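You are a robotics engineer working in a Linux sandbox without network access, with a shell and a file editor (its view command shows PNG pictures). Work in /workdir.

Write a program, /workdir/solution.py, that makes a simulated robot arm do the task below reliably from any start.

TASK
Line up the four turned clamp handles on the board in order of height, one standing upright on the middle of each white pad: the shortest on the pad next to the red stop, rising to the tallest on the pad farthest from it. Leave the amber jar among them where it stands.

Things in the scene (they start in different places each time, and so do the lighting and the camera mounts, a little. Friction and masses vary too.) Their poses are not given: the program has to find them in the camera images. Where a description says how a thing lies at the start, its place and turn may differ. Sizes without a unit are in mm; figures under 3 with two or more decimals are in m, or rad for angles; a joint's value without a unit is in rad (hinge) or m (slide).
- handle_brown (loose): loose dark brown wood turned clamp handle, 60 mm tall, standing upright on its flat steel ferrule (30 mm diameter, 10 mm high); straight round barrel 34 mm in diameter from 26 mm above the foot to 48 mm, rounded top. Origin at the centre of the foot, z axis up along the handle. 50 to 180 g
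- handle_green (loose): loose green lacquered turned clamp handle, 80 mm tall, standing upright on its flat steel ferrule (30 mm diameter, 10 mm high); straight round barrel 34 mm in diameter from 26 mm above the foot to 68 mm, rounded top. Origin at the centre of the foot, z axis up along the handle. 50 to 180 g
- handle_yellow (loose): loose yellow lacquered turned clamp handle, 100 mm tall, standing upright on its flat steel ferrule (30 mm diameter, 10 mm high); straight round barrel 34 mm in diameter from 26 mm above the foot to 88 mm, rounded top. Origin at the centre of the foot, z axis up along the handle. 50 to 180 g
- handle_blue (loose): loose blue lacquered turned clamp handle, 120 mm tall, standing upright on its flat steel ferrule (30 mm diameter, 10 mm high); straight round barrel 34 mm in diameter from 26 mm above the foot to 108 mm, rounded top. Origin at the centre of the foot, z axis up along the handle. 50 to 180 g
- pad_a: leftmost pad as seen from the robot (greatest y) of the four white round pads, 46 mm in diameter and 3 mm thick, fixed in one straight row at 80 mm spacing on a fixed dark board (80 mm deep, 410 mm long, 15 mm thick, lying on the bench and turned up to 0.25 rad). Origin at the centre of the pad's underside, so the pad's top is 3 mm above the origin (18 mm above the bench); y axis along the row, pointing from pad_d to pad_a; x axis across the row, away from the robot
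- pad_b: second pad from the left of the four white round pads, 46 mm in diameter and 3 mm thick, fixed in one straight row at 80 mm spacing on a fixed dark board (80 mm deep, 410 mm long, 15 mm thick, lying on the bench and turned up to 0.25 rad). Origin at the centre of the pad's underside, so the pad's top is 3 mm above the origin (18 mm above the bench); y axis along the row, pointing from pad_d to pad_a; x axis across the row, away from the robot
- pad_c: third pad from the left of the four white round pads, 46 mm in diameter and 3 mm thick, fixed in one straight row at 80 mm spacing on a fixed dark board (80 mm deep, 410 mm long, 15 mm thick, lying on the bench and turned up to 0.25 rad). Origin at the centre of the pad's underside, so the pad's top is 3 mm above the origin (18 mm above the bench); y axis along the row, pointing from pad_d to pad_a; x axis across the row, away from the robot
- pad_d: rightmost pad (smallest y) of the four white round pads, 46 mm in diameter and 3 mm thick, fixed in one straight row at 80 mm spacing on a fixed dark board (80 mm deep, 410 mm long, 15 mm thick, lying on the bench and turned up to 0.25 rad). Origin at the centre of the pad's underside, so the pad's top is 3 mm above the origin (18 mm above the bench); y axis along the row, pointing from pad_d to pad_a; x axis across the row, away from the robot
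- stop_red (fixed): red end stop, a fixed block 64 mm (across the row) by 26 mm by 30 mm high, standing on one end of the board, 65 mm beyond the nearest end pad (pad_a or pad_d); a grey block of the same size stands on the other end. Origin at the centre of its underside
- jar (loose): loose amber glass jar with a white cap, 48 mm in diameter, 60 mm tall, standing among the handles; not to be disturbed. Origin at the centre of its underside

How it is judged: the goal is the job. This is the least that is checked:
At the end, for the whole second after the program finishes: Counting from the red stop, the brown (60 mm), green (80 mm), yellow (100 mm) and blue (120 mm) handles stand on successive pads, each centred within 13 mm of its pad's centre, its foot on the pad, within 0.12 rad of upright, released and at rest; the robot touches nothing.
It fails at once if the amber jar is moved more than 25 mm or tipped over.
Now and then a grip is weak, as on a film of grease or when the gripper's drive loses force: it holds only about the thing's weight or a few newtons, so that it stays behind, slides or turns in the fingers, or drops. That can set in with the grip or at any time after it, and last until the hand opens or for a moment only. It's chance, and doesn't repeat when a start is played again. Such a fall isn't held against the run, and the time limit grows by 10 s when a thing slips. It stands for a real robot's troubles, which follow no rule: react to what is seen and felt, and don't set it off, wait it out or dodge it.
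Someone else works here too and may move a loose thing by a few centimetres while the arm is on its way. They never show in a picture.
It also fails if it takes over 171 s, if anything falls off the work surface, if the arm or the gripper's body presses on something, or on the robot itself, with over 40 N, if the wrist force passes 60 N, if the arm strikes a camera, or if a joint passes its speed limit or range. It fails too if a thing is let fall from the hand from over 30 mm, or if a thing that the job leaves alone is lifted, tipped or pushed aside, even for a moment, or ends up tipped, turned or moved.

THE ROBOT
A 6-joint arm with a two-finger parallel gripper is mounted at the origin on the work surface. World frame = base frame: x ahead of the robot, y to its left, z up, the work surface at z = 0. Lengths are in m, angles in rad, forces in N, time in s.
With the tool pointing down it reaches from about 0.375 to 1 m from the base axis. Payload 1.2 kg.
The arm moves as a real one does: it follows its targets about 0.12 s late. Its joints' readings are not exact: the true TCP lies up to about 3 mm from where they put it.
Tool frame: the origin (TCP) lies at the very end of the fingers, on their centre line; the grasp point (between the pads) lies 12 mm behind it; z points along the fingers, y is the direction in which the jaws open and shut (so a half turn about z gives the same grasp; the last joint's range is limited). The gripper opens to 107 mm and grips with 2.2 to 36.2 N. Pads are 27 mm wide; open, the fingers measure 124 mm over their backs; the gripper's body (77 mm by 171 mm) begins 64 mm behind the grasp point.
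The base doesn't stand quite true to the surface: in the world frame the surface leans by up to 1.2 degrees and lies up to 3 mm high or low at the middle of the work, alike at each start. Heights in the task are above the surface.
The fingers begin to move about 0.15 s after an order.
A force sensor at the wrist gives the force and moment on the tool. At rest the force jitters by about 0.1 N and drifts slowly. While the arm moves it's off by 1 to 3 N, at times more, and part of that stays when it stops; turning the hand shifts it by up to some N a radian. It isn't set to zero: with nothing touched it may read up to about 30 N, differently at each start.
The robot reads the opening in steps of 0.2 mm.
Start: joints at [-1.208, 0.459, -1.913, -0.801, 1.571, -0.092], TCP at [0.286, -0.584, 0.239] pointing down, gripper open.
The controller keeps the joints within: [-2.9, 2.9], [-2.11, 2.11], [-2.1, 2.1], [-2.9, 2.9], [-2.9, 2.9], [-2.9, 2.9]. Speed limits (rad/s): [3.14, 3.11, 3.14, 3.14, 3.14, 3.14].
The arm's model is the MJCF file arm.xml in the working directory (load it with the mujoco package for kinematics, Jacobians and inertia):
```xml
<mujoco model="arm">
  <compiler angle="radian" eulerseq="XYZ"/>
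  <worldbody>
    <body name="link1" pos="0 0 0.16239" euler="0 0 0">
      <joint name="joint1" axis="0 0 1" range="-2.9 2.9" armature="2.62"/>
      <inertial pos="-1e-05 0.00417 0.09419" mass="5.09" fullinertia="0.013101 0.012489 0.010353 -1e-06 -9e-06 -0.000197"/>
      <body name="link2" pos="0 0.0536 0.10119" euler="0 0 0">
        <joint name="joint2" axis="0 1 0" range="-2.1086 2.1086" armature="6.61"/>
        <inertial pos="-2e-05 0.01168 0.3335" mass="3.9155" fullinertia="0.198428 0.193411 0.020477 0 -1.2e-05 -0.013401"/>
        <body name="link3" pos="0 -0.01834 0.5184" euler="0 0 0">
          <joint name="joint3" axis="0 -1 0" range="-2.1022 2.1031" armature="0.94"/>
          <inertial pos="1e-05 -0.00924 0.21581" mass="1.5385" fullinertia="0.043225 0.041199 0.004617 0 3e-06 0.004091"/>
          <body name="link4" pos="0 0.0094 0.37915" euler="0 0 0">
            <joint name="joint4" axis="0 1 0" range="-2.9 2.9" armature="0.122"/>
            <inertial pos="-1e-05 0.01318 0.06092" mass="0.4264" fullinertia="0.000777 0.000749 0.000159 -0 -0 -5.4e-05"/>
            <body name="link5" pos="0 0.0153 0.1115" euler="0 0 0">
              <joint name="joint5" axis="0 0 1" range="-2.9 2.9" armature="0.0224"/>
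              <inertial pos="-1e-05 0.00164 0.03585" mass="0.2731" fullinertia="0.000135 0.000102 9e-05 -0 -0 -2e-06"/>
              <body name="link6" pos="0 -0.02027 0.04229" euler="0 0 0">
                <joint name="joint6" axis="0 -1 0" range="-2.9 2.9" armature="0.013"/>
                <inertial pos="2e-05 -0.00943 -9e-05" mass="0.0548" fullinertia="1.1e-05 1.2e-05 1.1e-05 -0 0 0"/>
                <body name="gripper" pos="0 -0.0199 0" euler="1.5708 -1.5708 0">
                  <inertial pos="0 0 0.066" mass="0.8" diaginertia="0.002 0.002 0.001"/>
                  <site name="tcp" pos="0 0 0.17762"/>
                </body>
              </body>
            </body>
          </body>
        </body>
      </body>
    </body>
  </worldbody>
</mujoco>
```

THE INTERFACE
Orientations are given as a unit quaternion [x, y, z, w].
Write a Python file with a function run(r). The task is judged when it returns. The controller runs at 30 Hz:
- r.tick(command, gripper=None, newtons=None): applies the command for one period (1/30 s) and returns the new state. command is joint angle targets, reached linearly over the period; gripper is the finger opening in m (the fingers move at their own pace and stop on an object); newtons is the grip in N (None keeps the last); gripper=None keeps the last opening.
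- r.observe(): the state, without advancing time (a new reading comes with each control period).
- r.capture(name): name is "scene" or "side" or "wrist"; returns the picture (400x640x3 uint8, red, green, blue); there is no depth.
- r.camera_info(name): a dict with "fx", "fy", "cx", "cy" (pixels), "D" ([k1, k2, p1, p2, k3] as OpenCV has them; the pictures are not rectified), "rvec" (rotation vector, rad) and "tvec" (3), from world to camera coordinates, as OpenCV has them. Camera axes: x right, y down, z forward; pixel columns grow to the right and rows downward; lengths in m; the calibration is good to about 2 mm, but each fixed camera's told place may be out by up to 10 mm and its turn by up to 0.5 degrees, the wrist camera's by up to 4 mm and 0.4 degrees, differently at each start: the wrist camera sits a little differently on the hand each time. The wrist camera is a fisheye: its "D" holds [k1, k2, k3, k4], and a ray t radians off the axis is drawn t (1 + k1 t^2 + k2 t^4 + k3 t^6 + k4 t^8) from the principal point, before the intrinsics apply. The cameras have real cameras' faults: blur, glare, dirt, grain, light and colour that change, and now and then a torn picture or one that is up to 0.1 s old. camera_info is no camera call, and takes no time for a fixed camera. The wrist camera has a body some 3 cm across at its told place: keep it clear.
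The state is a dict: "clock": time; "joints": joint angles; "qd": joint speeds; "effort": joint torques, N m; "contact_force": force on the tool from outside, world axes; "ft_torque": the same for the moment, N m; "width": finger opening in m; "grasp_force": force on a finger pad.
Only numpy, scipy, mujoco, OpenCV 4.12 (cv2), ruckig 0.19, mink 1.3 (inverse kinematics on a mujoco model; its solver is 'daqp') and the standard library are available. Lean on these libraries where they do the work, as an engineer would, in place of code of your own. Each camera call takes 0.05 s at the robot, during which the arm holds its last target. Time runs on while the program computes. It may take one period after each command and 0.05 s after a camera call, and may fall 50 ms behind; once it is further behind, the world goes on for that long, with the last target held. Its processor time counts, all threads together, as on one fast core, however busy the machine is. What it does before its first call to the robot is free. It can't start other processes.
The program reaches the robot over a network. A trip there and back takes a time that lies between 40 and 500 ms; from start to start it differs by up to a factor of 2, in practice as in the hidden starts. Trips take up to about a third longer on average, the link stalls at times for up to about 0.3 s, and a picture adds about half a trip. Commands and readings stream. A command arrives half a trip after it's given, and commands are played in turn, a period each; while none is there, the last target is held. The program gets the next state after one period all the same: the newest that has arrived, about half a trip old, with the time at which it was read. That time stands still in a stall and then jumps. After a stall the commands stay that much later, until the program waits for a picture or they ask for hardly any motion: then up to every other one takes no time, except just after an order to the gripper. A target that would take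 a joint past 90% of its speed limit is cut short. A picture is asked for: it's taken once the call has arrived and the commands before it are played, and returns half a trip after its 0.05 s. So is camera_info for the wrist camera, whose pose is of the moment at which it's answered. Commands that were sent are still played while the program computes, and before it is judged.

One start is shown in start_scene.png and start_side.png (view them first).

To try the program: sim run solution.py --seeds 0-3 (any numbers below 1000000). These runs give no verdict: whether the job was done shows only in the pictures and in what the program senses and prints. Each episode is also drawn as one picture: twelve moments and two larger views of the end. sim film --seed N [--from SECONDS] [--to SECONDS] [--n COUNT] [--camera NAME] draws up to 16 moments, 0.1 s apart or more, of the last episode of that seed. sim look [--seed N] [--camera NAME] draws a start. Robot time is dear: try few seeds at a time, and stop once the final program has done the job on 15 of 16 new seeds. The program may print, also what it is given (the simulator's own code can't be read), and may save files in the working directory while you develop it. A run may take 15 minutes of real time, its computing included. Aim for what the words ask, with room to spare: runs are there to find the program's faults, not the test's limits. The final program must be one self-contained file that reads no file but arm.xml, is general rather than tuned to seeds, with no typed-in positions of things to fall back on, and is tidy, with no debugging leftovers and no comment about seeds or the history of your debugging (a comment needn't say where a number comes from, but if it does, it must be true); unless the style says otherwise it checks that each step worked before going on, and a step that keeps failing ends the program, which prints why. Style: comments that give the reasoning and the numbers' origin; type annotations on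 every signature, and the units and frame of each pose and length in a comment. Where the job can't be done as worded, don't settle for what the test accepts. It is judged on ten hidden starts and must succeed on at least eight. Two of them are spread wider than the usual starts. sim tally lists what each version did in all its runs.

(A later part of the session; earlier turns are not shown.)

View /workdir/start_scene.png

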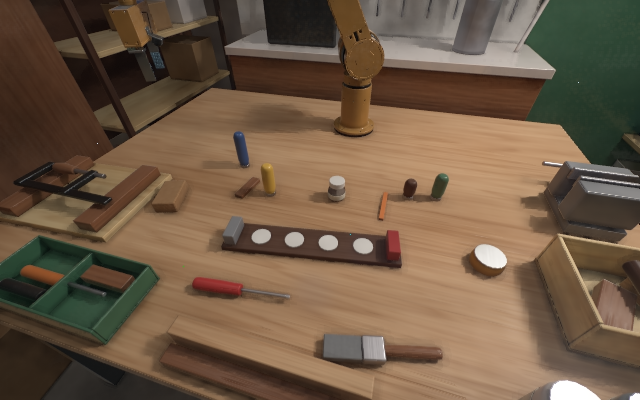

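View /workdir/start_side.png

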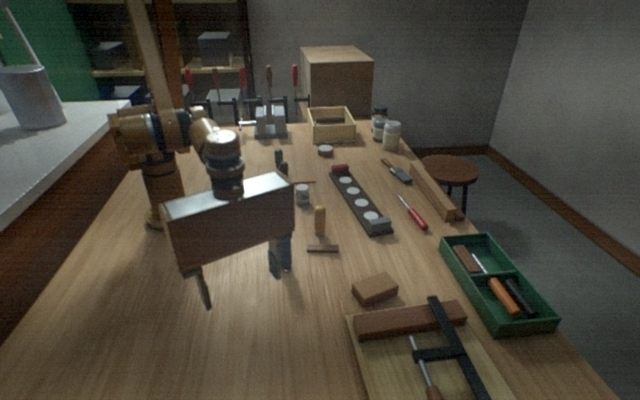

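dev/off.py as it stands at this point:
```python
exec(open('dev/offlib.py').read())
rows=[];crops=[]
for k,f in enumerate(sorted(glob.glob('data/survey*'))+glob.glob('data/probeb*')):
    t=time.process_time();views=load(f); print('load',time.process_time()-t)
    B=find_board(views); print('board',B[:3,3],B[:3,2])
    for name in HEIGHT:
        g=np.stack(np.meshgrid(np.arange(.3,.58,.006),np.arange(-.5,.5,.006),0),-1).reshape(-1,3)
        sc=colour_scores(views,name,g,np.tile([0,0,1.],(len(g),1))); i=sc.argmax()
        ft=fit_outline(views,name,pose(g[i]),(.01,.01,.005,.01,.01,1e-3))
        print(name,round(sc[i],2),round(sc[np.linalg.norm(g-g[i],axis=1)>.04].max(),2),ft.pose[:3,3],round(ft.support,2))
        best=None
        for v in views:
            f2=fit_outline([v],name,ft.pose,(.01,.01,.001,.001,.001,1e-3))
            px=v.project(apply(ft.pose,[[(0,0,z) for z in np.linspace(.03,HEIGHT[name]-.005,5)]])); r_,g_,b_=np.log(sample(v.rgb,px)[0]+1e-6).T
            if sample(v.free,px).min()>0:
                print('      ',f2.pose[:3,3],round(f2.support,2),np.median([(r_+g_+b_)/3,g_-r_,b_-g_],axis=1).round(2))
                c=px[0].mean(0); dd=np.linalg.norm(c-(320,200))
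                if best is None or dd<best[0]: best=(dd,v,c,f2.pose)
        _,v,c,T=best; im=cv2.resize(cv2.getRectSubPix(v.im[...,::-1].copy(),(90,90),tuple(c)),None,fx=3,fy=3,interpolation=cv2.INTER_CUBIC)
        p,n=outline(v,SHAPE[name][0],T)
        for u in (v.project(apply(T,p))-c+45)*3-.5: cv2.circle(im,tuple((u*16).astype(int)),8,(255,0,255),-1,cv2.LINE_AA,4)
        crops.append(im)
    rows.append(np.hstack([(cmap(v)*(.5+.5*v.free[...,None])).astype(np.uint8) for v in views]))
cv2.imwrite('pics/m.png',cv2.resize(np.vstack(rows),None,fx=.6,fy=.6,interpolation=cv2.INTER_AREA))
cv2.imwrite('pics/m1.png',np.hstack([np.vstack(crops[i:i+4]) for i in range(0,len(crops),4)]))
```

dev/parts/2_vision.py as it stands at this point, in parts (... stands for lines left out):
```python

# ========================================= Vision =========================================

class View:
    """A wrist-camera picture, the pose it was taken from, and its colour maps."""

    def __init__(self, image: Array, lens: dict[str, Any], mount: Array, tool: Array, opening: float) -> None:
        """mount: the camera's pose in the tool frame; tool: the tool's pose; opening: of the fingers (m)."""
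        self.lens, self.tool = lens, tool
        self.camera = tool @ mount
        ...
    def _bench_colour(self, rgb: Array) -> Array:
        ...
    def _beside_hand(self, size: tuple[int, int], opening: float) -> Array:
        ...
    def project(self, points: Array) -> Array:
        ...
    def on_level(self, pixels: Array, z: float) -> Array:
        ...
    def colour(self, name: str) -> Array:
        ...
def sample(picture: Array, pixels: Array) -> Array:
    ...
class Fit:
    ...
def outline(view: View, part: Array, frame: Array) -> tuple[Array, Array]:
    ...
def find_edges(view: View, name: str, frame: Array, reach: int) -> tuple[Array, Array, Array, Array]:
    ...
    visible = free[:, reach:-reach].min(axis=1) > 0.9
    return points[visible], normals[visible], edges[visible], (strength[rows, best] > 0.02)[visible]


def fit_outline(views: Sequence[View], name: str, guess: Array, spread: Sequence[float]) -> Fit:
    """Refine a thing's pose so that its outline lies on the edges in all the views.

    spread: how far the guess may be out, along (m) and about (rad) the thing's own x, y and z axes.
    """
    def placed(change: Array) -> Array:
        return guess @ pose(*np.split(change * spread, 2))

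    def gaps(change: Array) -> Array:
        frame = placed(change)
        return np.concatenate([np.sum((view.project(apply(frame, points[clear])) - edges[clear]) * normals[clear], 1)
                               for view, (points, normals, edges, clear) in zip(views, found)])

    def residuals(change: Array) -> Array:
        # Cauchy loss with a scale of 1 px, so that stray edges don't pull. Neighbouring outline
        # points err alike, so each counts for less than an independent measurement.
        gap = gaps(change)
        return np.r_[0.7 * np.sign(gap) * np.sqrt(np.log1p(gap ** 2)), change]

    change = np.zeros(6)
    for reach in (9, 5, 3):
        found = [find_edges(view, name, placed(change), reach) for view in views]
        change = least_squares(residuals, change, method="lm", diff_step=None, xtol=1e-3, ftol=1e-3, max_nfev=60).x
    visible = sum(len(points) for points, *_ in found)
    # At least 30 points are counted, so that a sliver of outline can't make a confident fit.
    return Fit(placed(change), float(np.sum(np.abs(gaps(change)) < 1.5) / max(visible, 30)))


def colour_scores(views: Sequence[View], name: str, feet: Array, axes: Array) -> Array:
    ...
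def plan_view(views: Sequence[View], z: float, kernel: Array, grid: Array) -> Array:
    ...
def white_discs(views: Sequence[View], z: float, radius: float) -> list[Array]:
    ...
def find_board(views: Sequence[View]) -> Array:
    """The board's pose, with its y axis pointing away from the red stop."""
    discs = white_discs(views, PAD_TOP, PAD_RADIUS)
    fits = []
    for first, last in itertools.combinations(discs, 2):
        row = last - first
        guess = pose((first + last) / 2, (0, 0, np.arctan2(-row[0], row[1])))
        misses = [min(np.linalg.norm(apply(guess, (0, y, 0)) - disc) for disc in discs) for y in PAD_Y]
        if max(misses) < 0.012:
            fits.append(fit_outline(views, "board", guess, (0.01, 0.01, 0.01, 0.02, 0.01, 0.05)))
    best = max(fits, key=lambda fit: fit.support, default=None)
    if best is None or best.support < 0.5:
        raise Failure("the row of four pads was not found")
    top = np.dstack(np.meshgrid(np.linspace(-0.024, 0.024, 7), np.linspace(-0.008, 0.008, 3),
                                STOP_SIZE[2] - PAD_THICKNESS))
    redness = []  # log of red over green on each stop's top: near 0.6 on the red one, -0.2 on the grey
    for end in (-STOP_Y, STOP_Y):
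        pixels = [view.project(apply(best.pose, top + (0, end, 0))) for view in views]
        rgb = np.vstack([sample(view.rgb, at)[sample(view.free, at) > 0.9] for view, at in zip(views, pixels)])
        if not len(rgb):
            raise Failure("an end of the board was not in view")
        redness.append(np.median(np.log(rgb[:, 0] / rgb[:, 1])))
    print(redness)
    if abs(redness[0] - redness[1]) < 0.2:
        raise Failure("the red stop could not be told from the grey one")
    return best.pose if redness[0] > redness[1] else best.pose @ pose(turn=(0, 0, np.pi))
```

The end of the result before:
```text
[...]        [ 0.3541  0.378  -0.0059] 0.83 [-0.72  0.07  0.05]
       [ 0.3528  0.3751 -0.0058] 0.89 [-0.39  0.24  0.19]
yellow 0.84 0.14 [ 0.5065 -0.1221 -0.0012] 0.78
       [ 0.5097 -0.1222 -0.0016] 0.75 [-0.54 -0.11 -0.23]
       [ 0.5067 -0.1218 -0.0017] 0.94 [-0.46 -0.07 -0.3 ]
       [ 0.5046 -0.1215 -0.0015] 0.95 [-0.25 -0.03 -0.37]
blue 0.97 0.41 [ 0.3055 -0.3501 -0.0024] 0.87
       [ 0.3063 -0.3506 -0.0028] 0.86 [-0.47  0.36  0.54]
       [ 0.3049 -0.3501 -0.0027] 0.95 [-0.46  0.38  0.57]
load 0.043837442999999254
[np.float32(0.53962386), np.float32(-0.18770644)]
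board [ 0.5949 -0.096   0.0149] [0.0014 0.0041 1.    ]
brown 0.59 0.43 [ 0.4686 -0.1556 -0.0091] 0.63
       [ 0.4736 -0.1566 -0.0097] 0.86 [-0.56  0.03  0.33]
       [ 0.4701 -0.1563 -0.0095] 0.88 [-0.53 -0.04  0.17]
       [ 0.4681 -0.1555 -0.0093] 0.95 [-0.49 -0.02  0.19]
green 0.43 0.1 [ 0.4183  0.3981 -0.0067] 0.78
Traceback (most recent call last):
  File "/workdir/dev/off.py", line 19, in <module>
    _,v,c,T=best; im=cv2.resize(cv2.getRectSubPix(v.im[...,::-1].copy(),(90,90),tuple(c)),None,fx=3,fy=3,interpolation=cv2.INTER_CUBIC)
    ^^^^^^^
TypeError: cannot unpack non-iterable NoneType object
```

```bash
cd /workdir; sed -i "s/if sample(v.free,px).min()>0:/if sample(v.free,px).mean()>0.5:/" dev/off.py; sed -i '/print(redness)/d' dev/parts/2_vision.py; python dev/off.py | tail -8
```

View /workdir/pics/m.png

View /workdir/pics/m1.png

```text
       [ 0.4165  0.396  -0.0068] 0.9 [-0.75  0.25  0.23]
yellow 0.8 0.11 [ 0.3516 -0.2667 -0.0052] 0.73
       [ 0.3529 -0.2676 -0.0054] 0.91 [-0.04  0.   -0.29]
       [ 0.3505 -0.2657 -0.0053] 0.88 [-0.05 -0.01 -0.34]
blue 0.73 0.16 [ 0.4642  0.102  -0.0068] 0.63
       [ 0.4675  0.1033 -0.0068] 0.95 [-0.35  0.14  0.3 ]
       [ 0.465   0.1028 -0.0072] 0.78 [-0.7   0.13  0.35]
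       [ 0.4626  0.102  -0.0073] 0.89 [-0.64  0.25  0.49]
```

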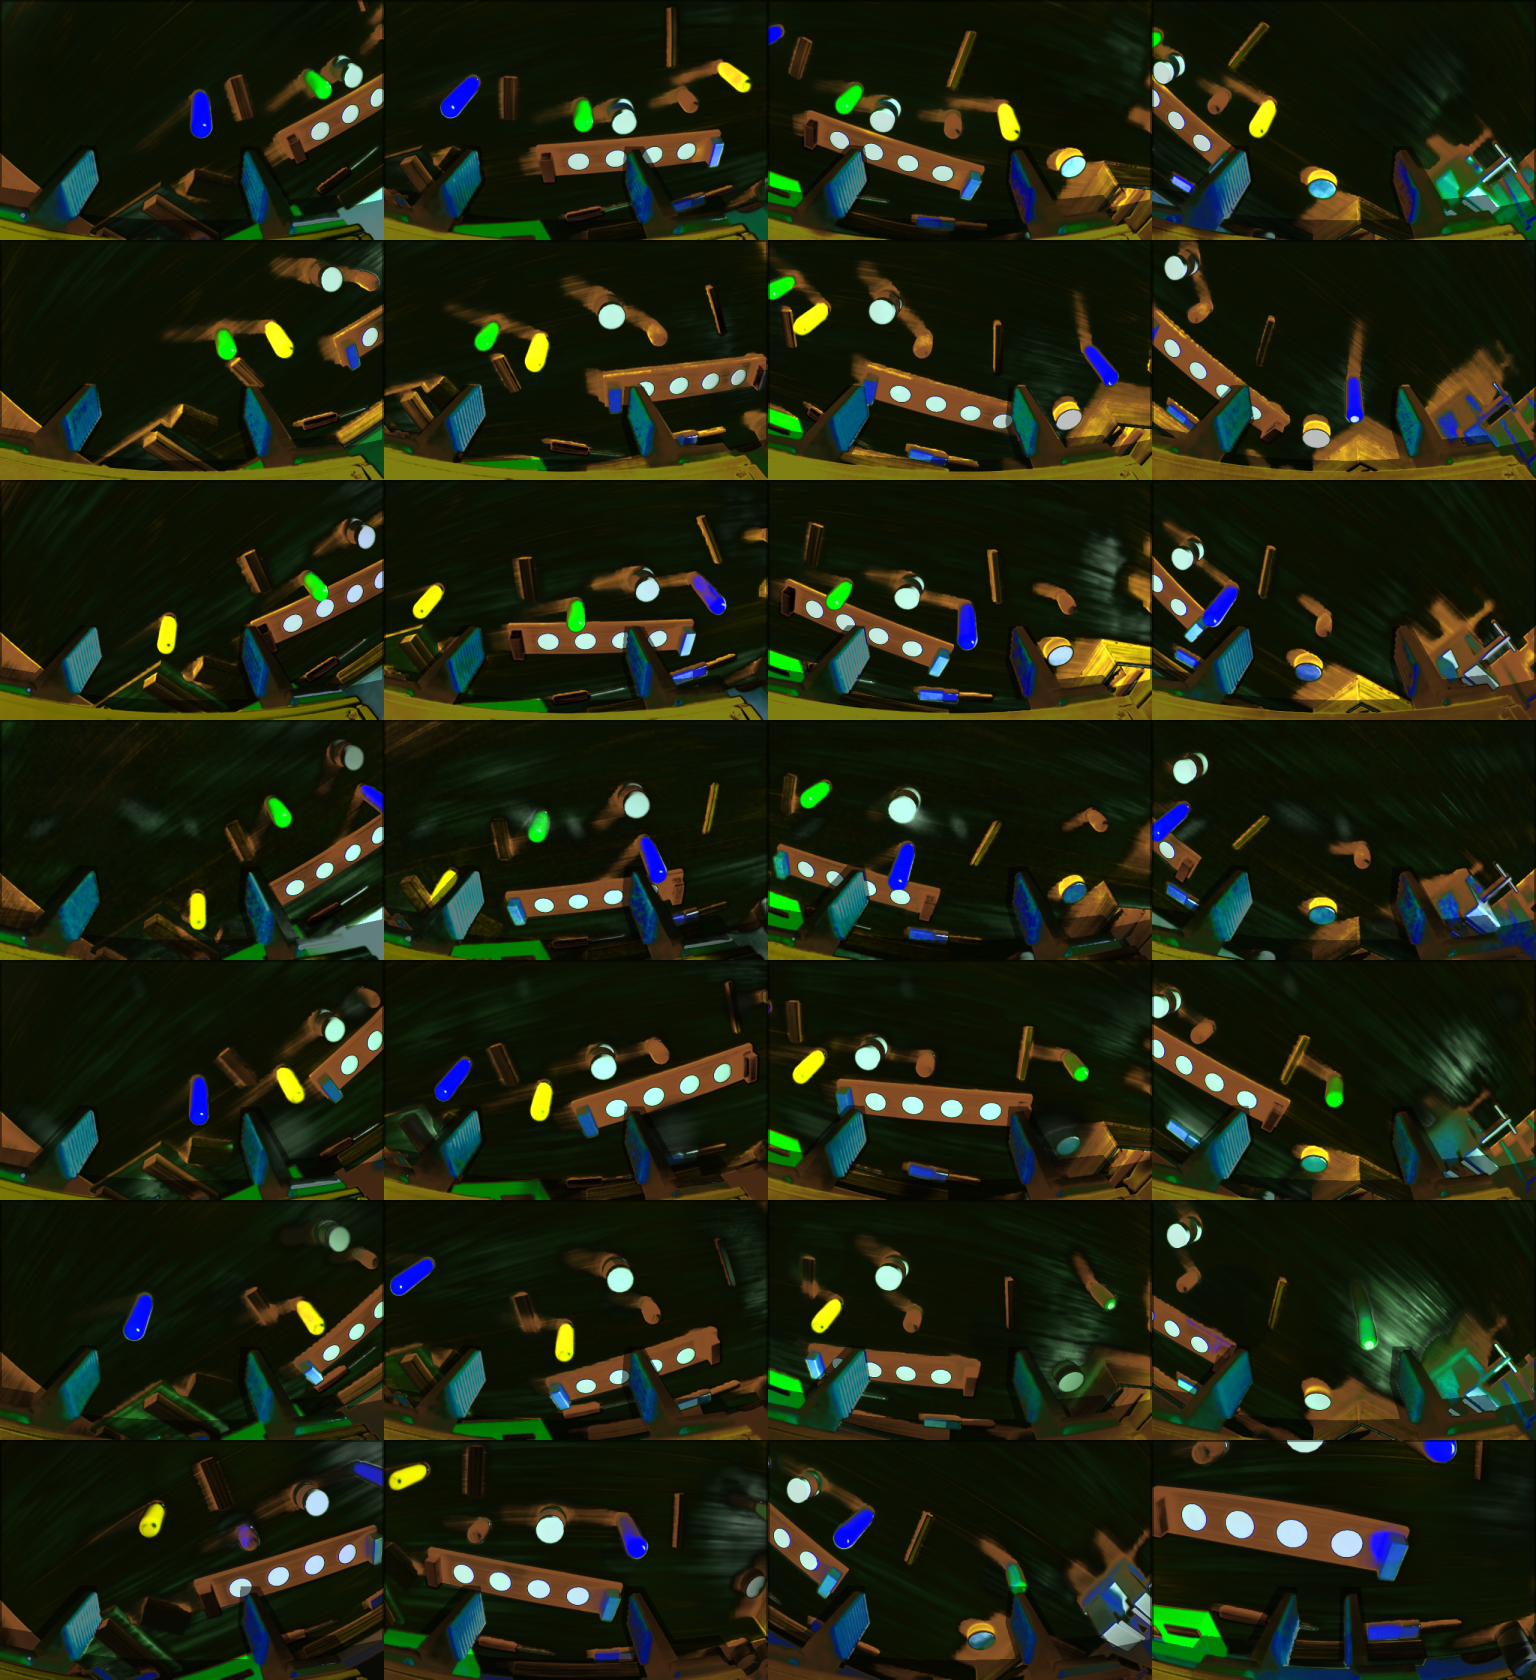

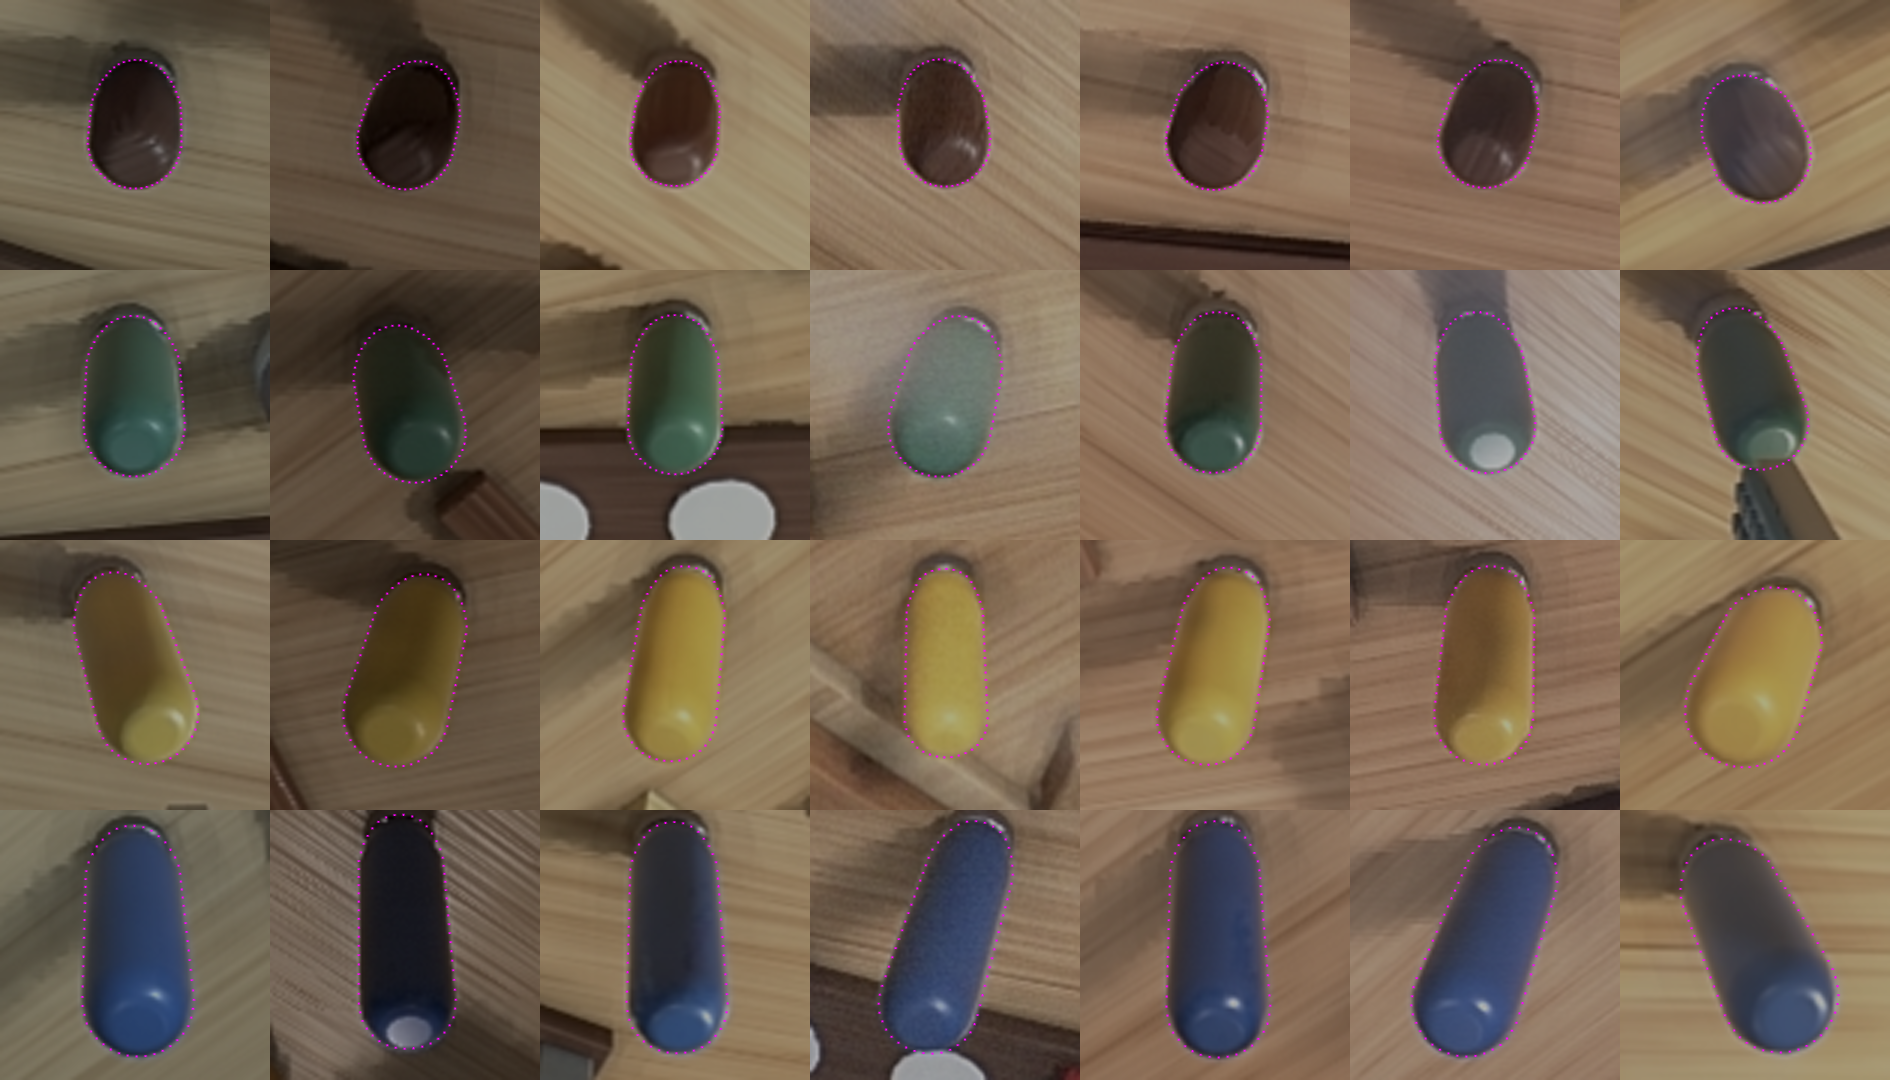

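```bash
cd /workdir; cat >> dev/parts/2_vision.py <<'E'

def find_jar(views: Sequence[View], board: Array) -> Array:
    """The jar's pose: the clearest white disc at the height of its cap that is not a pad."""
    top = board[2, 3] - PAD_TOP + JAR_HEIGHT
    for centre in white_discs(views, top, CAP_RADIUS):
        fit = fit_outline(views, "jar", pose(centre - (0, 0, JAR_HEIGHT)), STANDING_SPREAD)
        beside_board = np.any(np.abs(apply(np.linalg.inv(board), fit.pose[:3, 3])[:2]) > BOARD_SIZE[:2] / 2 + 0.015)
        if beside_board and fit.support > 0.3 and abs(fit.pose[2, 3] + JAR_HEIGHT - top) < 0.015:
            return fit.pose
    raise Failure("the jar was not found")


def best_handle(views: Sequence[View], name: str, guesses: Array, spread: Sequence[float], tries: int) -> Fit:
    """The best of the guessed poses, refined. Colour picks up to `tries` distinct ones; edges decide among them.

    Shadows and other wood can have the brown handle's colour, but not its outline.
    """
    feet, axes = guesses[:, :3, 3], guesses[:, :3, 2]
    scores = colour_scores(views, name, feet, axes)
    best, floor = Fit(np.eye(4), 0.0), max(0.12, 0.5 * scores.max(initial=0))
    for _ in range(tries):
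        if scores.max(initial=0) < floor:
            break
        index = int(np.argmax(scores))
        fit = fit_outline(views, name, guesses[index], spread)
        colour = colour_scores(views, name, fit.pose[None, :3, 3], fit.pose[None, :3, 2])[0]
        fit.support *= float(np.clip(0.5 + colour, 0, 1))
        best = max(best, fit, key=lambda candidate: candidate.support)
        scores[(np.linalg.norm(feet - feet[index], axis=1) < 0.02) & (axes @ axes[index] > 0.9)] = 0
    return best


def standing_guesses(feet: Array) -> Array:
    """Upright poses with these feet (m)."""
    guesses = np.tile(np.eye(4), (len(feet), 1, 1))
    guesses[:, :3, 3] = feet
    return guesses

E
python - <<'E'
s=open('/workdir/dev/parts/2_vision.py').read()
s=s.replace('''class View:''','''# How far a guessed pose may be out, along (m) and about (rad) the thing's own x, y and z axes.
STANDING_SPREAD = (0.010, 0.010, 0.003, 0.005, 0.005, 1e-4)
BOARD_SPREAD = (0.010, 0.010, 0.010, 0.020, 0.005, 0.050)
HELD_SPREAD = (0.006, 0.004, 0.010, 0.010, 0.080, 1e-4)  # flat jaws let it turn about y only


class View:''',1).replace("(0.01, 0.01, 0.01, 0.02, 0.01, 0.05)","BOARD_SPREAD")
s=s.replace('''
    spread: how far the guess may be out, along (m) and about (rad) the thing's own x, y and z axes.
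''','''
    spread: how far the guess may be out (see the spreads above); it weighs the guess against the edges.
''')
open('/workdir/dev/parts/2_vision.py','w').write(s)
E
cat > dev/parts/3_arm.py <<'E'

# ================================ Kinematics and clearance ================================

FOLDED, STRETCHED = -1, 1  # the two wrist configurations, by the sign of joint 5
# Joint limits with a margin. Joint 4 stops at 2.55 so that the folded wrist stays clear of the forearm.
JOINT_LIMIT = np.array([2.85, 2.05, 2.07, 2.55, 2.85, 2.85])
FAR = 0.05  # clearances (m) beyond this are all as good


def tool_turn(heading: float, tilt: float) -> Array:
    """Tool orientation that points down, leaned by `tilt` towards `heading` (rad), camera on the under side."""
    return pose(turn=(0, 0, heading)) @ pose(turn=(0, np.pi - tilt, 0))


class Kinematics:
    """Forward and inverse kinematics of the arm in arm.xml."""

    def __init__(self) -> None:
        model = mujoco.MjModel.from_xml_path("arm.xml")
        self._arm = mink.Configuration(model)
        self._task = mink.FrameTask("tcp", "site", position_cost=1.0, orientation_cost=0.3, lm_damping=0.1)
        self._flange = self.forward(np.zeros(6))[:3, :3]

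    def forward(self, joints: Array) -> Array:
        """The tool's pose at these joint angles (rad)."""
        self._arm.update(np.asarray(joints, float))
        return self._arm.get_transform_frame_to_world("tcp", "site").as_matrix()

    def seed(self, tool: Array, wrist: int) -> Array:
        """Rough joint angles (rad) for a tool pose: elbow up, facing the tool, with the given wrist configuration."""
        base, shoulder, elbow = np.arctan2(tool[1, 3], tool[0, 3]), 0.7, -1.6
        # Joints 2 to 4 together turn about y, joint 5 about z and joint 6 about -y: Euler angles.
        turn = Rotation.from_euler("z", -base) * Rotation.from_matrix(tool[:3, :3] @ self._flange.T)
        pitch, roll, spin = turn.as_euler("YZY")
        if wrist == FOLDED:
            pitch, roll, spin = pitch + np.pi, -roll, spin + np.pi
        bend, spin = (np.array([pitch - shoulder + elbow, -spin]) + (2.6, np.pi)) % (2 * np.pi) - (2.6, np.pi)
        return np.array([base, shoulder, elbow, bend, roll, spin])

    def inverse(self, tool: Array, near: Array) -> Array | None:
        """Joint angles (rad) near `near` that give the tool pose; None if there are none within the limits."""
        self._arm.update(np.asarray(near, float))
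        self._task.set_target(mink.SE3.from_matrix(tool))
        for _ in range(25):
            if np.abs(self._task.compute_error(self._arm)).max() < 3e-5:
                joints = self._arm.q
                return joints if np.all(np.abs(joints) <= JOINT_LIMIT) and joints[4] * near[4] > 0 else None
            self._arm.integrate_inplace(mink.solve_ik(self._arm, [self._task], 1.0, "daqp", 1e-8, limits=[]), 1.0)
        return None

    def along(self, tools: Sequence[Array], near: Array) -> Array | None:
        """Joint angles (rad) for each of a series of close tool poses; None if one is out of reach."""
        path = []
        for tool in tools:
            near = self.inverse(tool, near)
            if near is None:
                return None
            path.append(near)
        return np.array(path)


def between(start: Array, end: Array, via: Array | None = None) -> Array:
    """Poses at most 25 mm or 0.15 rad apart from start to end: straight, or on a parabola through `via` (m)."""
    first, last = start[:3, 3], end[:3, 3]
    control = (first + last) / 2 if via is None else 2 * via - (first + last) / 2
    turns = Rotation.from_matrix([start[:3, :3], end[:3, :3]])
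    length = np.linalg.norm(control - first) + np.linalg.norm(last - control)
    share = np.linspace(0, 1, 3 + int(max(length / 0.025, (turns[0].inv() * turns[1]).magnitude() / 0.15)))
    poses = standing_guesses(np.outer((1 - share) ** 2, first) + np.outer(2 * share * (1 - share), control)
                             + np.outer(share ** 2, last))
    poses[:, :3, :3] = Slerp([0, 1], turns)(share).as_matrix()
    return poses


class Cell:
    """A MuJoCo model of the arm, the hand and the things seen on the bench, for measuring clearances."""

    # Collision groups. The fingers' and the load's height above the bench is set by each step itself.
    BODY, FINGER, LOAD, WRIST = 1, 2, 4, 8

    def __init__(self, board: Array, things: dict[str, Array], moved: str | None,
                 wrist_camera: Array, cameras: Sequence[Array]) -> None:
        """board, things: poses; moved: the handle that is the load instead of an obstacle;
        wrist_camera: its place in the tool frame (m); cameras: the fixed ones' places (m)."""
        spec = mujoco.MjSpec.from_file("arm.xml")
        box, ball, rod, can = (getattr(mujoco.mjtGeom, "mjGEOM_" + kind)
                               for kind in ("BOX", "SPHERE", "CAPSULE", "CYLINDER"))

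        def add(body: Any, kind: Any, frame: Array, size: Sequence[float], group: int = 0, meets: int = 0) -> None:
            quaternion = Rotation.from_matrix(frame[:3, :3]).as_quat(scalar_first=True)
            body.add_geom(type=kind, pos=frame[:3, 3], quat=quaternion, size=[*size, 0, 0][:3],
                          contype=group, conaffinity=meets, margin=FAR)

        def add_handle(body: Any, name: str, frame: Array, group: int = 0, meets: int = 0) -> None:
            half = HEIGHT[name] / 2  # 2 mm longer at each end, as the real ends are blunter than a capsule's
            add(body, rod, frame @ pose((0, 0, half)), (BARREL_RADIUS, half + 0.002 - BARREL_RADIUS), group, meets)

        # The hand floats free of the arm, so that tool poses can be tried without inverse kinematics.
        # The bracket, the carriages and the links' thickness are estimated from pictures, generously.
        hand, left, right, load = (spec.worldbody.add_body(mocap=True) for _ in range(4))
        add(hand, box, pose((0, 0, -0.127)), (0.0385, 0.0855, 0.051), self.BODY)
        add(hand, box, pose((-0.055, 0, -0.105)), (0.025, 0.020, 0.025), self.BODY)
        add(hand, ball, pose(wrist_camera), (0.024,), self.BODY)
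        for finger, side in ((left, 1), (right, -1)):
            add(finger, box, pose((0, side * 0.005, -0.038)), (0.0135, 0.005, 0.038), self.FINGER)
            add(finger, box, pose((0, side * 0.018, -0.071)), (0.015, 0.018, 0.005), self.FINGER)
        if moved is not None:
            add_handle(load, moved, np.eye(4), self.LOAD)
        held = self.BODY | self.FINGER | self.LOAD
        add(spec.body("link1"), rod, pose((0, 0, 0)), (0.085, 0.12), meets=held)
        add(spec.body("link2"), rod, pose((0, 0.02, 0.26)), (0.055, 0.26), meets=held)
        add(spec.body("link3"), rod, pose((0, -0.01, 0.16)), (0.035, 0.16), meets=held)
        add(spec.body("link4"), ball, pose((0, 0.005, 0)), (0.055,), self.WRIST)
        add(spec.body("link4"), rod, pose((0, 0.015, 0.085)), (0.038, 0.07), self.WRIST)

        world, everything = spec.worldbody, held | self.WRIST
        add(world, box, pose((0.5, 0, board[2, 3] - PAD_TOP - 0.05)), (1, 1, 0.05), meets=self.BODY | self.WRIST)
        add(world, box, board @ pose((0, 0, -PAD_THICKNESS - BOARD_SIZE[2] / 2)), BOARD_SIZE / 2,
            meets=everything & ~self.LOAD)
        for end in (-STOP_Y, STOP_Y):
            add(world, box, board @ pose((0, end, STOP_SIZE[2] / 2 - PAD_THICKNESS)), STOP_SIZE / 2, meets=everything)
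        for place in cameras:
            add(world, ball, pose(place), (0.08,), meets=everything)
        for name, frame in things.items():
            if name == "jar":  # 5 mm larger all round: it must never be touched
                add(world, can, frame @ pose((0, 0, JAR_HEIGHT / 2)), (JAR_RADIUS + 0.005, JAR_HEIGHT / 2 + 0.005),
                    meets=everything)
            elif name != moved:
                add_handle(world, name, frame, meets=everything)
        self._model = spec.compile()
        self._data = mujoco.MjData(self._model)

    def clearance(self, tool: Array, opening: float, load: Array | None = None, joints: Array | None = None) -> float:
        """Least distance (m, at most FAR) from the hand at pose `tool` to anything else.

        load: the held handle's pose in the tool frame; joints (rad): given to check the arm too.
        """
        data = self._data
        data.qpos[:] = 0 if joints is None else joints  # at zero the arm points straight up, out of the way
        carried = pose((0, 0, 5)) if load is None else tool @ load
        data.mocap_pos[:3] = tool[:3, 3] + np.outer((0, opening / 2, -opening / 2), tool[:3, 1])
        data.mocap_pos[3] = carried[:3, 3]
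        for quaternion, frame in zip(data.mocap_quat, (tool, tool, tool, carried)):
            mujoco.mju_mat2Quat(quaternion, frame[:3, :3].ravel())
        mujoco.mj_kinematics(self._model, data)
        mujoco.mj_collision(self._model, data)
        return float(data.contact.dist.min(initial=FAR))


# ========================================= Motion =========================================

GRIP = 15.0  # N: eight times the heaviest handle's weight, yet it slides before the wrist force nears its limit
Watch = Callable[[dict[str, Any]], bool]  # given each new state during a move; True stops the move


class Robot:
    """Smooth, watched motion of the arm and the gripper, and pictures from the wrist."""

    def __init__(self, link: Any, kinematics: Kinematics) -> None:
        self._link, self.kinematics = link, kinematics
        self.state = link.observe()
        self.target = np.array(self.state["joints"])  # rad, as last commanded
        self._lens = link.camera_info("wrist")
        self.mount = np.linalg.inv(self.tool()) @ self._camera_pose(self._lens)  # camera in the tool frame
        self.cameras = [self._camera_pose(link.camera_info(name))[:3, 3] for name in ("scene", "side")]  # m

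    @staticmethod
    def _camera_pose(info: dict[str, Any]) -> Array:
        return np.linalg.inv(pose(info["tvec"], info["rvec"]))

    def tool(self) -> Array:
        """The tool's commanded pose."""
        return self.kinematics.forward(self.target)

    def tick(self, opening: float | None = None) -> None:
        """Send the current target, and the finger opening (m) if one is given."""
        self.state = self._link.tick(self.target, opening, GRIP)

    def settle(self) -> None:
        """Wait, for at most 1.5 s, until the arm reports that it has come to rest at its target."""
        for count in range(45):
            self.tick()
            error = np.abs(self.state["joints"] - self.target).max()
            if np.abs(self.state["qd"]).max() < 0.015 and error < (0.002 if count < 15 else 0.02):
                return

    def follow(self, path: Array, speed: float, acceleration: float, watch: Watch | None = None) -> bool:
        """Move through the joint angles in `path` (rad), within the tool's speed (m/s) and acceleration (m/s^2).

        Returns False if `watch` stopped the move, which then brakes hard along the path.
        """
        path = np.vstack([self.target, path])
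        places = np.array([self.kinematics.forward(joints)[:3, 3] for joints in path])
        # A joint's radian counts as 0.25 m, so a joint turns at 4 rad/s per m/s at the most.
        steps = np.maximum(np.linalg.norm(np.diff(places, axis=0), axis=1), 0.25 * np.abs(np.diff(path, axis=0)).max(1))
        keep = np.r_[True, steps > 5e-5]
        if keep.sum() < 2:
            return True
        arc = np.r_[0, np.cumsum(steps)][keep]
        curve = CubicSpline(arc, path[keep], bc_type="natural")
        timing, order, step = ruckig.Ruckig(1, PERIOD), ruckig.InputParameter(1), ruckig.OutputParameter(1)
        order.current_position, order.target_position = [0.0], [arc[-1]]
        order.max_velocity, order.max_acceleration, order.max_jerk = [speed], [acceleration], [8 * acceleration]
        completed, working = True, True
        while working:
            working = timing.update(order, step) == ruckig.Result.Working
            step.pass_to_input(order)
            self.target = curve(np.clip(step.new_position[0], 0, arc[-1]))
            self.tick()
            if completed and watch is not None and watch(self.state):
                completed = False
                order.control_interface = ruckig.ControlInterface.Velocity
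                order.max_acceleration, order.max_jerk = [2.0], [40.0]
        return completed

    def line(self, tool: Array, speed: float, acceleration: float = 0.6, watch: Watch | None = None) -> bool:
        """Move the tool straight to a pose; otherwise as `follow`."""
        path = self.kinematics.along(between(self.tool(), tool)[1:], self.target)
        if path is None:
            raise Failure("a straight move leaves the arm's reach")
        return self.follow(path, speed, acceleration, watch)

    def bump(self, force: float) -> Watch:
        """A watch for the wrist force changing from its present value by more than `force` (N)."""
        start = np.array(self.state["contact_force"])
        return lambda state: bool(np.linalg.norm(state["contact_force"] - start) > force)

    def fingers(self, opening: float) -> float:
        """Move the fingers to an opening (m) or until they stop on something; returns the opening reached (m)."""
        start, widths = self.state["width"], []
        self.tick(opening)
        while len(widths) < 75 and abs(self.state["width"] - opening) > 0.002:
            clock = self.state["clock"]
            self.tick()
            if self.state["clock"] > clock or len(widths) % 2:  # a stalled link repeats old readings
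                widths.append(self.state["width"])
            started = abs(self.state["width"] - start) > 0.002 or len(widths) > 30
            if started and len(widths) > 5 and np.ptp(widths[-5:]) < 0.0005:
                break
        return self.state["width"]

    def look(self) -> View:
        """A wrist picture taken at rest."""
        self.settle()
        image = self._link.capture("wrist")
        self.state = self._link.observe()
        tool = self.kinematics.forward(self.state["joints"])
        return View(image, self._lens, self.mount, tool, self.state["width"])

E
cat > dev/parts/4_job.py <<'E'

# ========================================== Job ===========================================

TRAVEL_HEIGHT = 0.175
CARRY_HEIGHTS = (0.045, 0.085, 0.160)
GRIP_HEIGHT = {"brown": 0.036, "green": 0.049, "yellow": 0.063, "blue": 0.080}
SURE = 0.4


@dataclass
class Plan:
    grip: Array
    pick: Array
    place: Array
    opening: float
    above: Array


class Job:
    def __init__(self, robot: Robot) -> None:
        self.robot, self.kinematics = robot, robot.kinematics
        self.board = np.eye(4)
        self.things: dict[str, Array] = {}

    def say(self, text: str) -> None:
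        print(f"{self.robot.state['clock']:6.1f} s  {text}")

    def pad(self, name: str) -> Array:
        return apply(self.board, (0, PAD_Y[list(HEIGHT).index(name)], 0))

    def cell(self, moved: str | None) -> Cell:
        return Cell(self.board, self.things, moved, self.robot.mount[:3, 3], self.robot.cameras)

    def viewpoint(self, bearing: float, radius: float, height: float, tilt: float) -> Array:
        tool = pose((radius * np.cos(bearing), radius * np.sin(bearing), height)) @ tool_turn(bearing, tilt)
        return self.kinematics.inverse(tool, self.kinematics.seed(tool, FOLDED))

    def travel(self, joints: Array) -> None:
        self.robot.follow(np.linspace(self.robot.target, joints, 8)[1:], 0.5, 1.2)

    def survey(self) -> None:
        views = []
        for spot in [(b, 0.41, 0.29, 0.22) for b in (-0.7, -0.23, 0.23, 0.7)] + [(0, 0.54, 0.27, 0.33)]:
            self.travel(self.viewpoint(*spot))
            views.append(self.robot.look())
        self.board = find_board(views)
        self.things["jar"] = find_jar(views, self.board)
        bench = self.board[2, 3] - PAD_TOP
        for name in reversed(HEIGHT):
            feet = []
            for view in views:
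                rows, columns = np.nonzero((view.colour(name) * view.free)[::4, ::4] > 0.4)
                if len(rows):
                    feet.append(view.on_level(4 * np.c_[columns, rows], bench + HEIGHT[name] * 0.6))
            feet = np.unique(np.round(np.vstack(feet)[:, :2] / 0.006), axis=0) * 0.006
            feet = feet[(np.abs(feet[:, 1]) < 0.5) & (feet[:, 0] > 0.22) & (feet[:, 0] < 0.7)]
            feet = np.c_[feet, np.full(len(feet), bench)]
            feet = feet[np.any(np.abs(apply(np.linalg.inv(self.board), feet)[:, :2]) > BOARD_SIZE[:2] / 2 + 0.01, axis=1)]
            for other in self.things.values():
                feet = feet[np.linalg.norm(feet - other[:3, 3], axis=1) > 0.03]
            fit = best_handle(views, name, standing_guesses(feet), STANDING_SPREAD, 3)
            self.say(f"{name} {fit.pose[:3, 3].round(4)} {fit.support:.2f} {len(feet)}")
            self.things[name] = fit.pose
        self.say(f"board {self.board[:3, 3].round(4)} jar {self.things['jar'][:3, 3].round(4)}")

    def relocate(self, view: View, name: str) -> Fit:
        offsets = np.stack(np.meshgrid(*[np.linspace(-0.06, 0.06, 31)] * 2, 0), -1).reshape(-1, 3)
        fit = best_handle([view], name, standing_guesses(self.things[name][:3, 3] + offsets), STANDING_SPREAD, 2)
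        self.say(f"  relocate {name} {((fit.pose[:3, 3] - self.things[name][:3, 3]) * 1e3).round(1)} {fit.support:.2f}")
        return fit

    def plan(self, name: str, cell: Cell) -> Plan:
        foot, pad = self.things[name][:3, 3], self.pad(name)
        best, least = None, np.inf
        for tilt, extra in ((0.35, 0), (0.2, 0.1), (0.5, 0.15), (0.05, 0.3)):
            if extra > least:
                break
            grip = pose((0, 0, GRIP_HEIGHT[name])) @ tool_turn(0, tilt) @ pose((0, 0, GRASP_DEPTH))
            ends = []
            for place, openings in ((foot, (0.085, 0.06)), (pad, (0.06,))):
                options = []
                for turn, opening in itertools.product(np.linspace(-1.6, 1.6, 17), openings):
                    frame = pose(place, (0, 0, np.arctan2(place[1], place[0]) + turn))
                    gap = min(cell.clearance(pose((0, 0, up)) @ frame @ grip, opening) for up in (0, 0.03))
                    if gap > 0.004:
                        options.append((0.3 * abs(turn) + 2 * max(0, 1 - gap / 0.02) + 6 * (openings[0] - opening), frame, opening))
                for cost, frame, opening in sorted(options, key=lambda option: option[0]):
                    tool = frame @ grip
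                    path = self.kinematics.along([at_height(tool, TRAVEL_HEIGHT), tool], self.kinematics.seed(tool, FOLDED))
                    if path is not None:
                        ends.append((cost, frame, opening, path[0]))
                        break
            if len(ends) == 2 and extra + ends[0][0] + ends[1][0] < least:
                least = extra + ends[0][0] + ends[1][0]
                best = Plan(grip, ends[0][1], ends[1][1], ends[0][2], ends[0][3])
        if best is None:
            raise Failure("no grip")
        self.say(f"  plan cost {least:.2f} {best.opening} {best.above.round(2)}")
        return best

    def route(self, plan: Plan, cell: Cell) -> Array:
        load = np.linalg.inv(plan.grip)
        bench = self.board[2, 3] - PAD_TOP
        best, least = None, np.inf
        for height in CARRY_HEIGHTS:
            start, end = (at_height(frame, bench + height) @ plan.grip for frame in (plan.pick, plan.place))
            way = end[:3, 3] - start[:3, 3]
            aside = unit(np.cross(way, (0, 0, 1)))
            for offset, share in itertools.product((0, 0.03, -0.03, 0.06, -0.06, 0.1, -0.1), (0.5, 0.35, 0.65)):
                cost = 2 * height + abs(offset) + 0.02 * abs(share - 0.5)
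                if cost >= least:
                    continue
                tools = between(start, end, start[:3, 3] + share * way + offset * aside)
                gaps = np.array([cell.clearance(tool, 2 * BARREL_RADIUS, load) for tool in tools])
                cost += 0.05 * np.sum((1 - gaps / FAR) ** 2)
                if cost < least and gaps.min() > min(0.012, gaps[0], gaps[-1]) - 1e-6:
                    if self.kinematics.along(tools, self.robot.target) is not None:
                        best, least, info = tools, cost, (height, offset, share, gaps.min())
        self.say(f"  route {least:.2f} {np.round(info, 3)}")
        return best

    def in_hand(self, view: View, name: str, load: Array) -> Array:
        pivot = apply(np.linalg.inv(load), (0, 0, -GRASP_DEPTH))
        guesses = np.array([view.tool @ load @ pose(pivot) @ pose(turn=(0, turn, 0)) @ pose(-pivot - (0, 0, slide))
                            for turn in (0, 0.15, -0.15) for slide in np.arange(-0.008, 0.06, 0.004)])
        fit = best_handle([view], name, guesses, HELD_SPREAD, 1)
        same = fit_outline([view], name, view.tool @ load, HELD_SPREAD)
        for f in (fit, same):
            change = np.linalg.inv(view.tool @ load) @ f.pose
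            self.say(f"  in hand {(change[:3, 3] * 1e3).round(1)} {Rotation.from_matrix(change[:3, :3]).as_rotvec().round(3)} {f.support:.2f} w {self.robot.state['width']:.4f} f {self.robot.state['grasp_force']:.1f}")
        return np.linalg.inv(view.tool) @ same.pose

    def move(self, name: str) -> None:
        robot = self.robot
        self.say(name)
        cell = self.cell(name)
        plan = self.plan(name, cell)
        robot.tick(FULL_OPENING)
        self.travel(plan.above)
        fit = self.relocate(robot.look(), name)
        if fit.support < SURE:
            raise Failure("lost")
        self.things[name] = fit.pose
        plan = self.plan(name, cell)
        robot.tick(plan.opening)
        self.travel(plan.above)
        route = self.route(plan, cell)
        robot.line(plan.pick @ plan.grip, 0.15, watch=robot.bump(10))
        fit = self.relocate(robot.look(), name)
        plan.pick[:3, 3] = fit.pose[:3, 3]
        robot.line(plan.pick @ plan.grip, 0.05)
        robot.settle()
        self.say(f"  width {robot.fingers(0.0):.4f}")
        load = np.linalg.inv(plan.grip)
        load = self.in_hand(robot.look(), name, load)
        robot.line(route[0], 0.1, 0.4)
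        load = self.in_hand(robot.look(), name, load)
        robot.follow(self.kinematics.along(route, robot.target), 0.2, 0.4)
        view = robot.look()
        load = self.in_hand(view, name, load)
        fit = fit_outline([view], "board", self.board, BOARD_SPREAD)
        self.say(f"  board {((apply(fit.pose, (0, PAD_Y[list(HEIGHT).index(name)], 0)) - self.pad(name)) * 1e3).round(1)} {fit.support:.2f}")
        self.board = fit.pose
        tool = robot.tool()
        tool = pose(self.pad(name) - (tool @ load)[:3, 3]) @ tool
        robot.line(pose((0, 0, 0.008)) @ tool, 0.05, watch=robot.bump(6))
        robot.settle()
        touched = not robot.line(pose((0, 0, -0.006)) @ tool, 0.012, watch=robot.bump(3))
        self.say(f"  touched {touched} {(self.kinematics.forward(robot.state['joints'])[2, 3] - tool[2, 3]) * 1e3:.1f} cmd {(robot.tool()[2, 3] - tool[2, 3]) * 1e3:.1f}")
        robot.settle()
        robot.fingers(0.06)
        robot.line(at_height(robot.tool(), TRAVEL_HEIGHT), 0.2)
        self.things[name] = pose(self.pad(name))
        view = robot.look()
        self.board = fit_outline([view], "board", self.board, BOARD_SPREAD).pose
        self.things[name] = pose(self.pad(name))
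        self.relocate(view, name)


def run(r: Any) -> None:
    kinematics = Kinematics()
    job = Job(Robot(r, kinematics))
    try:
        job.survey()
        for name in reversed(HEIGHT):
            job.move(name)
    except Failure as failure:
        job.say(f"stopped: {failure}")
E
cat > dev/rec.py <<'E'


# ---- development recorder ----
import pickle as _pk, time as _time, traceback as _tb
_run = run
class _Rec:
    def __init__(s, r): s.r=r; s.states=[]; s.pics=[]; s.info={}
    def tick(s, c, g=None, n=None):
        st=s.r.tick(c,g,n); s.states.append((np.array(c),g,st)); return st
    def observe(s): return s.r.observe()
    def capture(s, n):
        im=s.r.capture(n); s.pics.append((n,im,s.r.observe())); return im
    def camera_info(s, n):
        ci=s.r.camera_info(n); s.info.setdefault(n,(ci,s.r.observe())); return ci
def run(r):
    rec=_Rec(r); tag=str(_time.time_ns())[-12:-3]; print('tag',tag)
    try: (globals().get('_dev') or _run)(rec)
    except Exception: print(_tb.format_exc())
    _pk.dump(dict(states=rec.states,pics=rec.pics,info=rec.info),open(f'data/run_{tag}.pkl','wb'))
E
cat > dev/build.sh <<'E'
cd /workdir; cat dev/parts/[1-9]_*.py > solution.py; cat solution.py dev/rec.py $1 > dev/run.py
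E
sh dev/build.sh; cat > dev/t1.py <<'E'
import sys,time; sys.path.insert(0,'.')
from solution import *
np.set_printoptions(precision=3,suppress=True)
k=Kinematics(); rng=np.random.default_rng(0)
for w in (FOLDED,STRETCHED):
  for h in (0,1.2,-1.2,3):
    T=pose((.6,.1,.1))@tool_turn(h,.4); s=k.seed(T,w); t=time.process_time(); q=k.inverse(T,s); print(w,h,s,q,time.process_time()-t)
t=time.process_time(); c=Cell(pose((.62,0,.018)),{'jar':pose((.45,0,0)),'blue':pose((.45,.1,0)),'brown':pose((.45,.2,0))},'brown',np.array([.085,.018,-.157]),[np.array([1.03,.13,.53])]); print(time.process_time()-t)
T=pose((.45,.2,.025))@tool_turn(0,.35); q=k.inverse(T,k.seed(T,-1))
t=time.process_time(); print([c.clearance(pose((0,y,0))@T,.08) for y in np.arange(-.1,.1,.02)],c.clearance(T,.08,None,q),time.process_time()-t)
E
python dev/t1.py
```

```text
-1 0 [ 0.165  0.7   -1.6    2.017 -1.507  0.152] [ 0.077  0.827 -1.478  2.008 -1.541  0.071] 0.0009635550000000048
-1 1.2 [ 0.165  0.7   -1.6    2.2   -1.912 -0.998] [-0.069  0.963 -1.293  2.331 -1.952 -1.245] 0.0004870599999999836
-1 -1.2 [ 0.165  0.7   -1.6    2.326 -1.18   1.348] [ 0.204  1.019 -1.185  2.439 -1.177  1.39 ] 0.0005091629999998126
-1 3 [ 0.165  0.7   -1.6    2.796 -1.689 -2.858] None 0.0007242889999998781
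1 0 [ 0.165  0.7   -1.6   -1.124  1.507 -2.989] None 0.0005232680000000212
1 1.2 [ 0.165  0.7   -1.6   -0.942  1.912  2.144] None 0.0004319649999999786
1 -1.2 [ 0.165  0.7   -1.6   -0.815  1.18  -1.794] None 0.00045661099999994015
1 3 [ 0.165  0.7   -1.6   -0.346  1.689  0.284] [ 0.041  0.676 -1.844 -0.556  1.642  0.168] 0.0004055080000000544
0.01213962699999982
[0.05, 0.05, 0.05, 0.05, 0.05, 0.05, 0.05, 0.05, 0.05, 0.05] 0.05 0.0013903840000000223
```

```bash
cd /workdir; python - <<'E'
s=open('dev/parts/3_arm.py').read()
s=s.replace('''(spec.worldbody.add_body(mocap=True) for _ in range(4))
''','''floating = [spec.worldbody.add_body(mass=1, inertia=(1, 1, 1), explicitinertial=True)
                                              for _ in range(4)]
        for body in floating:
            body.add_freejoint()
''')
a=s.index("        data = self._data\n"); b=s.index("        mujoco.mj_kinematics(self._model, data)")
s=s[:a]+'''        data = self._data
        data.qpos[:6] = 0 if joints is None else joints  # at zero the arm points straight up, out of the way
        carried = pose((0, 0, 5)) if load is None else tool @ load
        floating = data.qpos[6:].reshape(4, 7)
        floating[:3, :3] = tool[:3, 3] + np.outer((0, opening / 2, -opening / 2), tool[:3, 1])
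        floating[3, :3] = carried[:3, 3]
        for place, frame in zip(floating, (tool, tool, tool, carried)):
            mujoco.mju_mat2Quat(place[3:], frame[:3, :3].ravel())
'''+s[b:]
s=s.replace("contype=group, conaffinity=meets, margin=FAR)","contype=group, conaffinity=meets, margin=FAR if group else 0)")
open('dev/parts/3_arm.py','w').write(s)
E
sh dev/build.sh; python dev/t1.py | tail -2
```

```text
0.005979659999999942
[-0.016149817027790316, -0.016149817027790316, -0.017000000000000005, -0.016149817027790316, -0.016149817027790316, -0.0024750968648243575, 0.017510473933086405, 0.03750663089098643, 0.05, 0.05] -0.0024750968648243575 0.0016102500000001463
```

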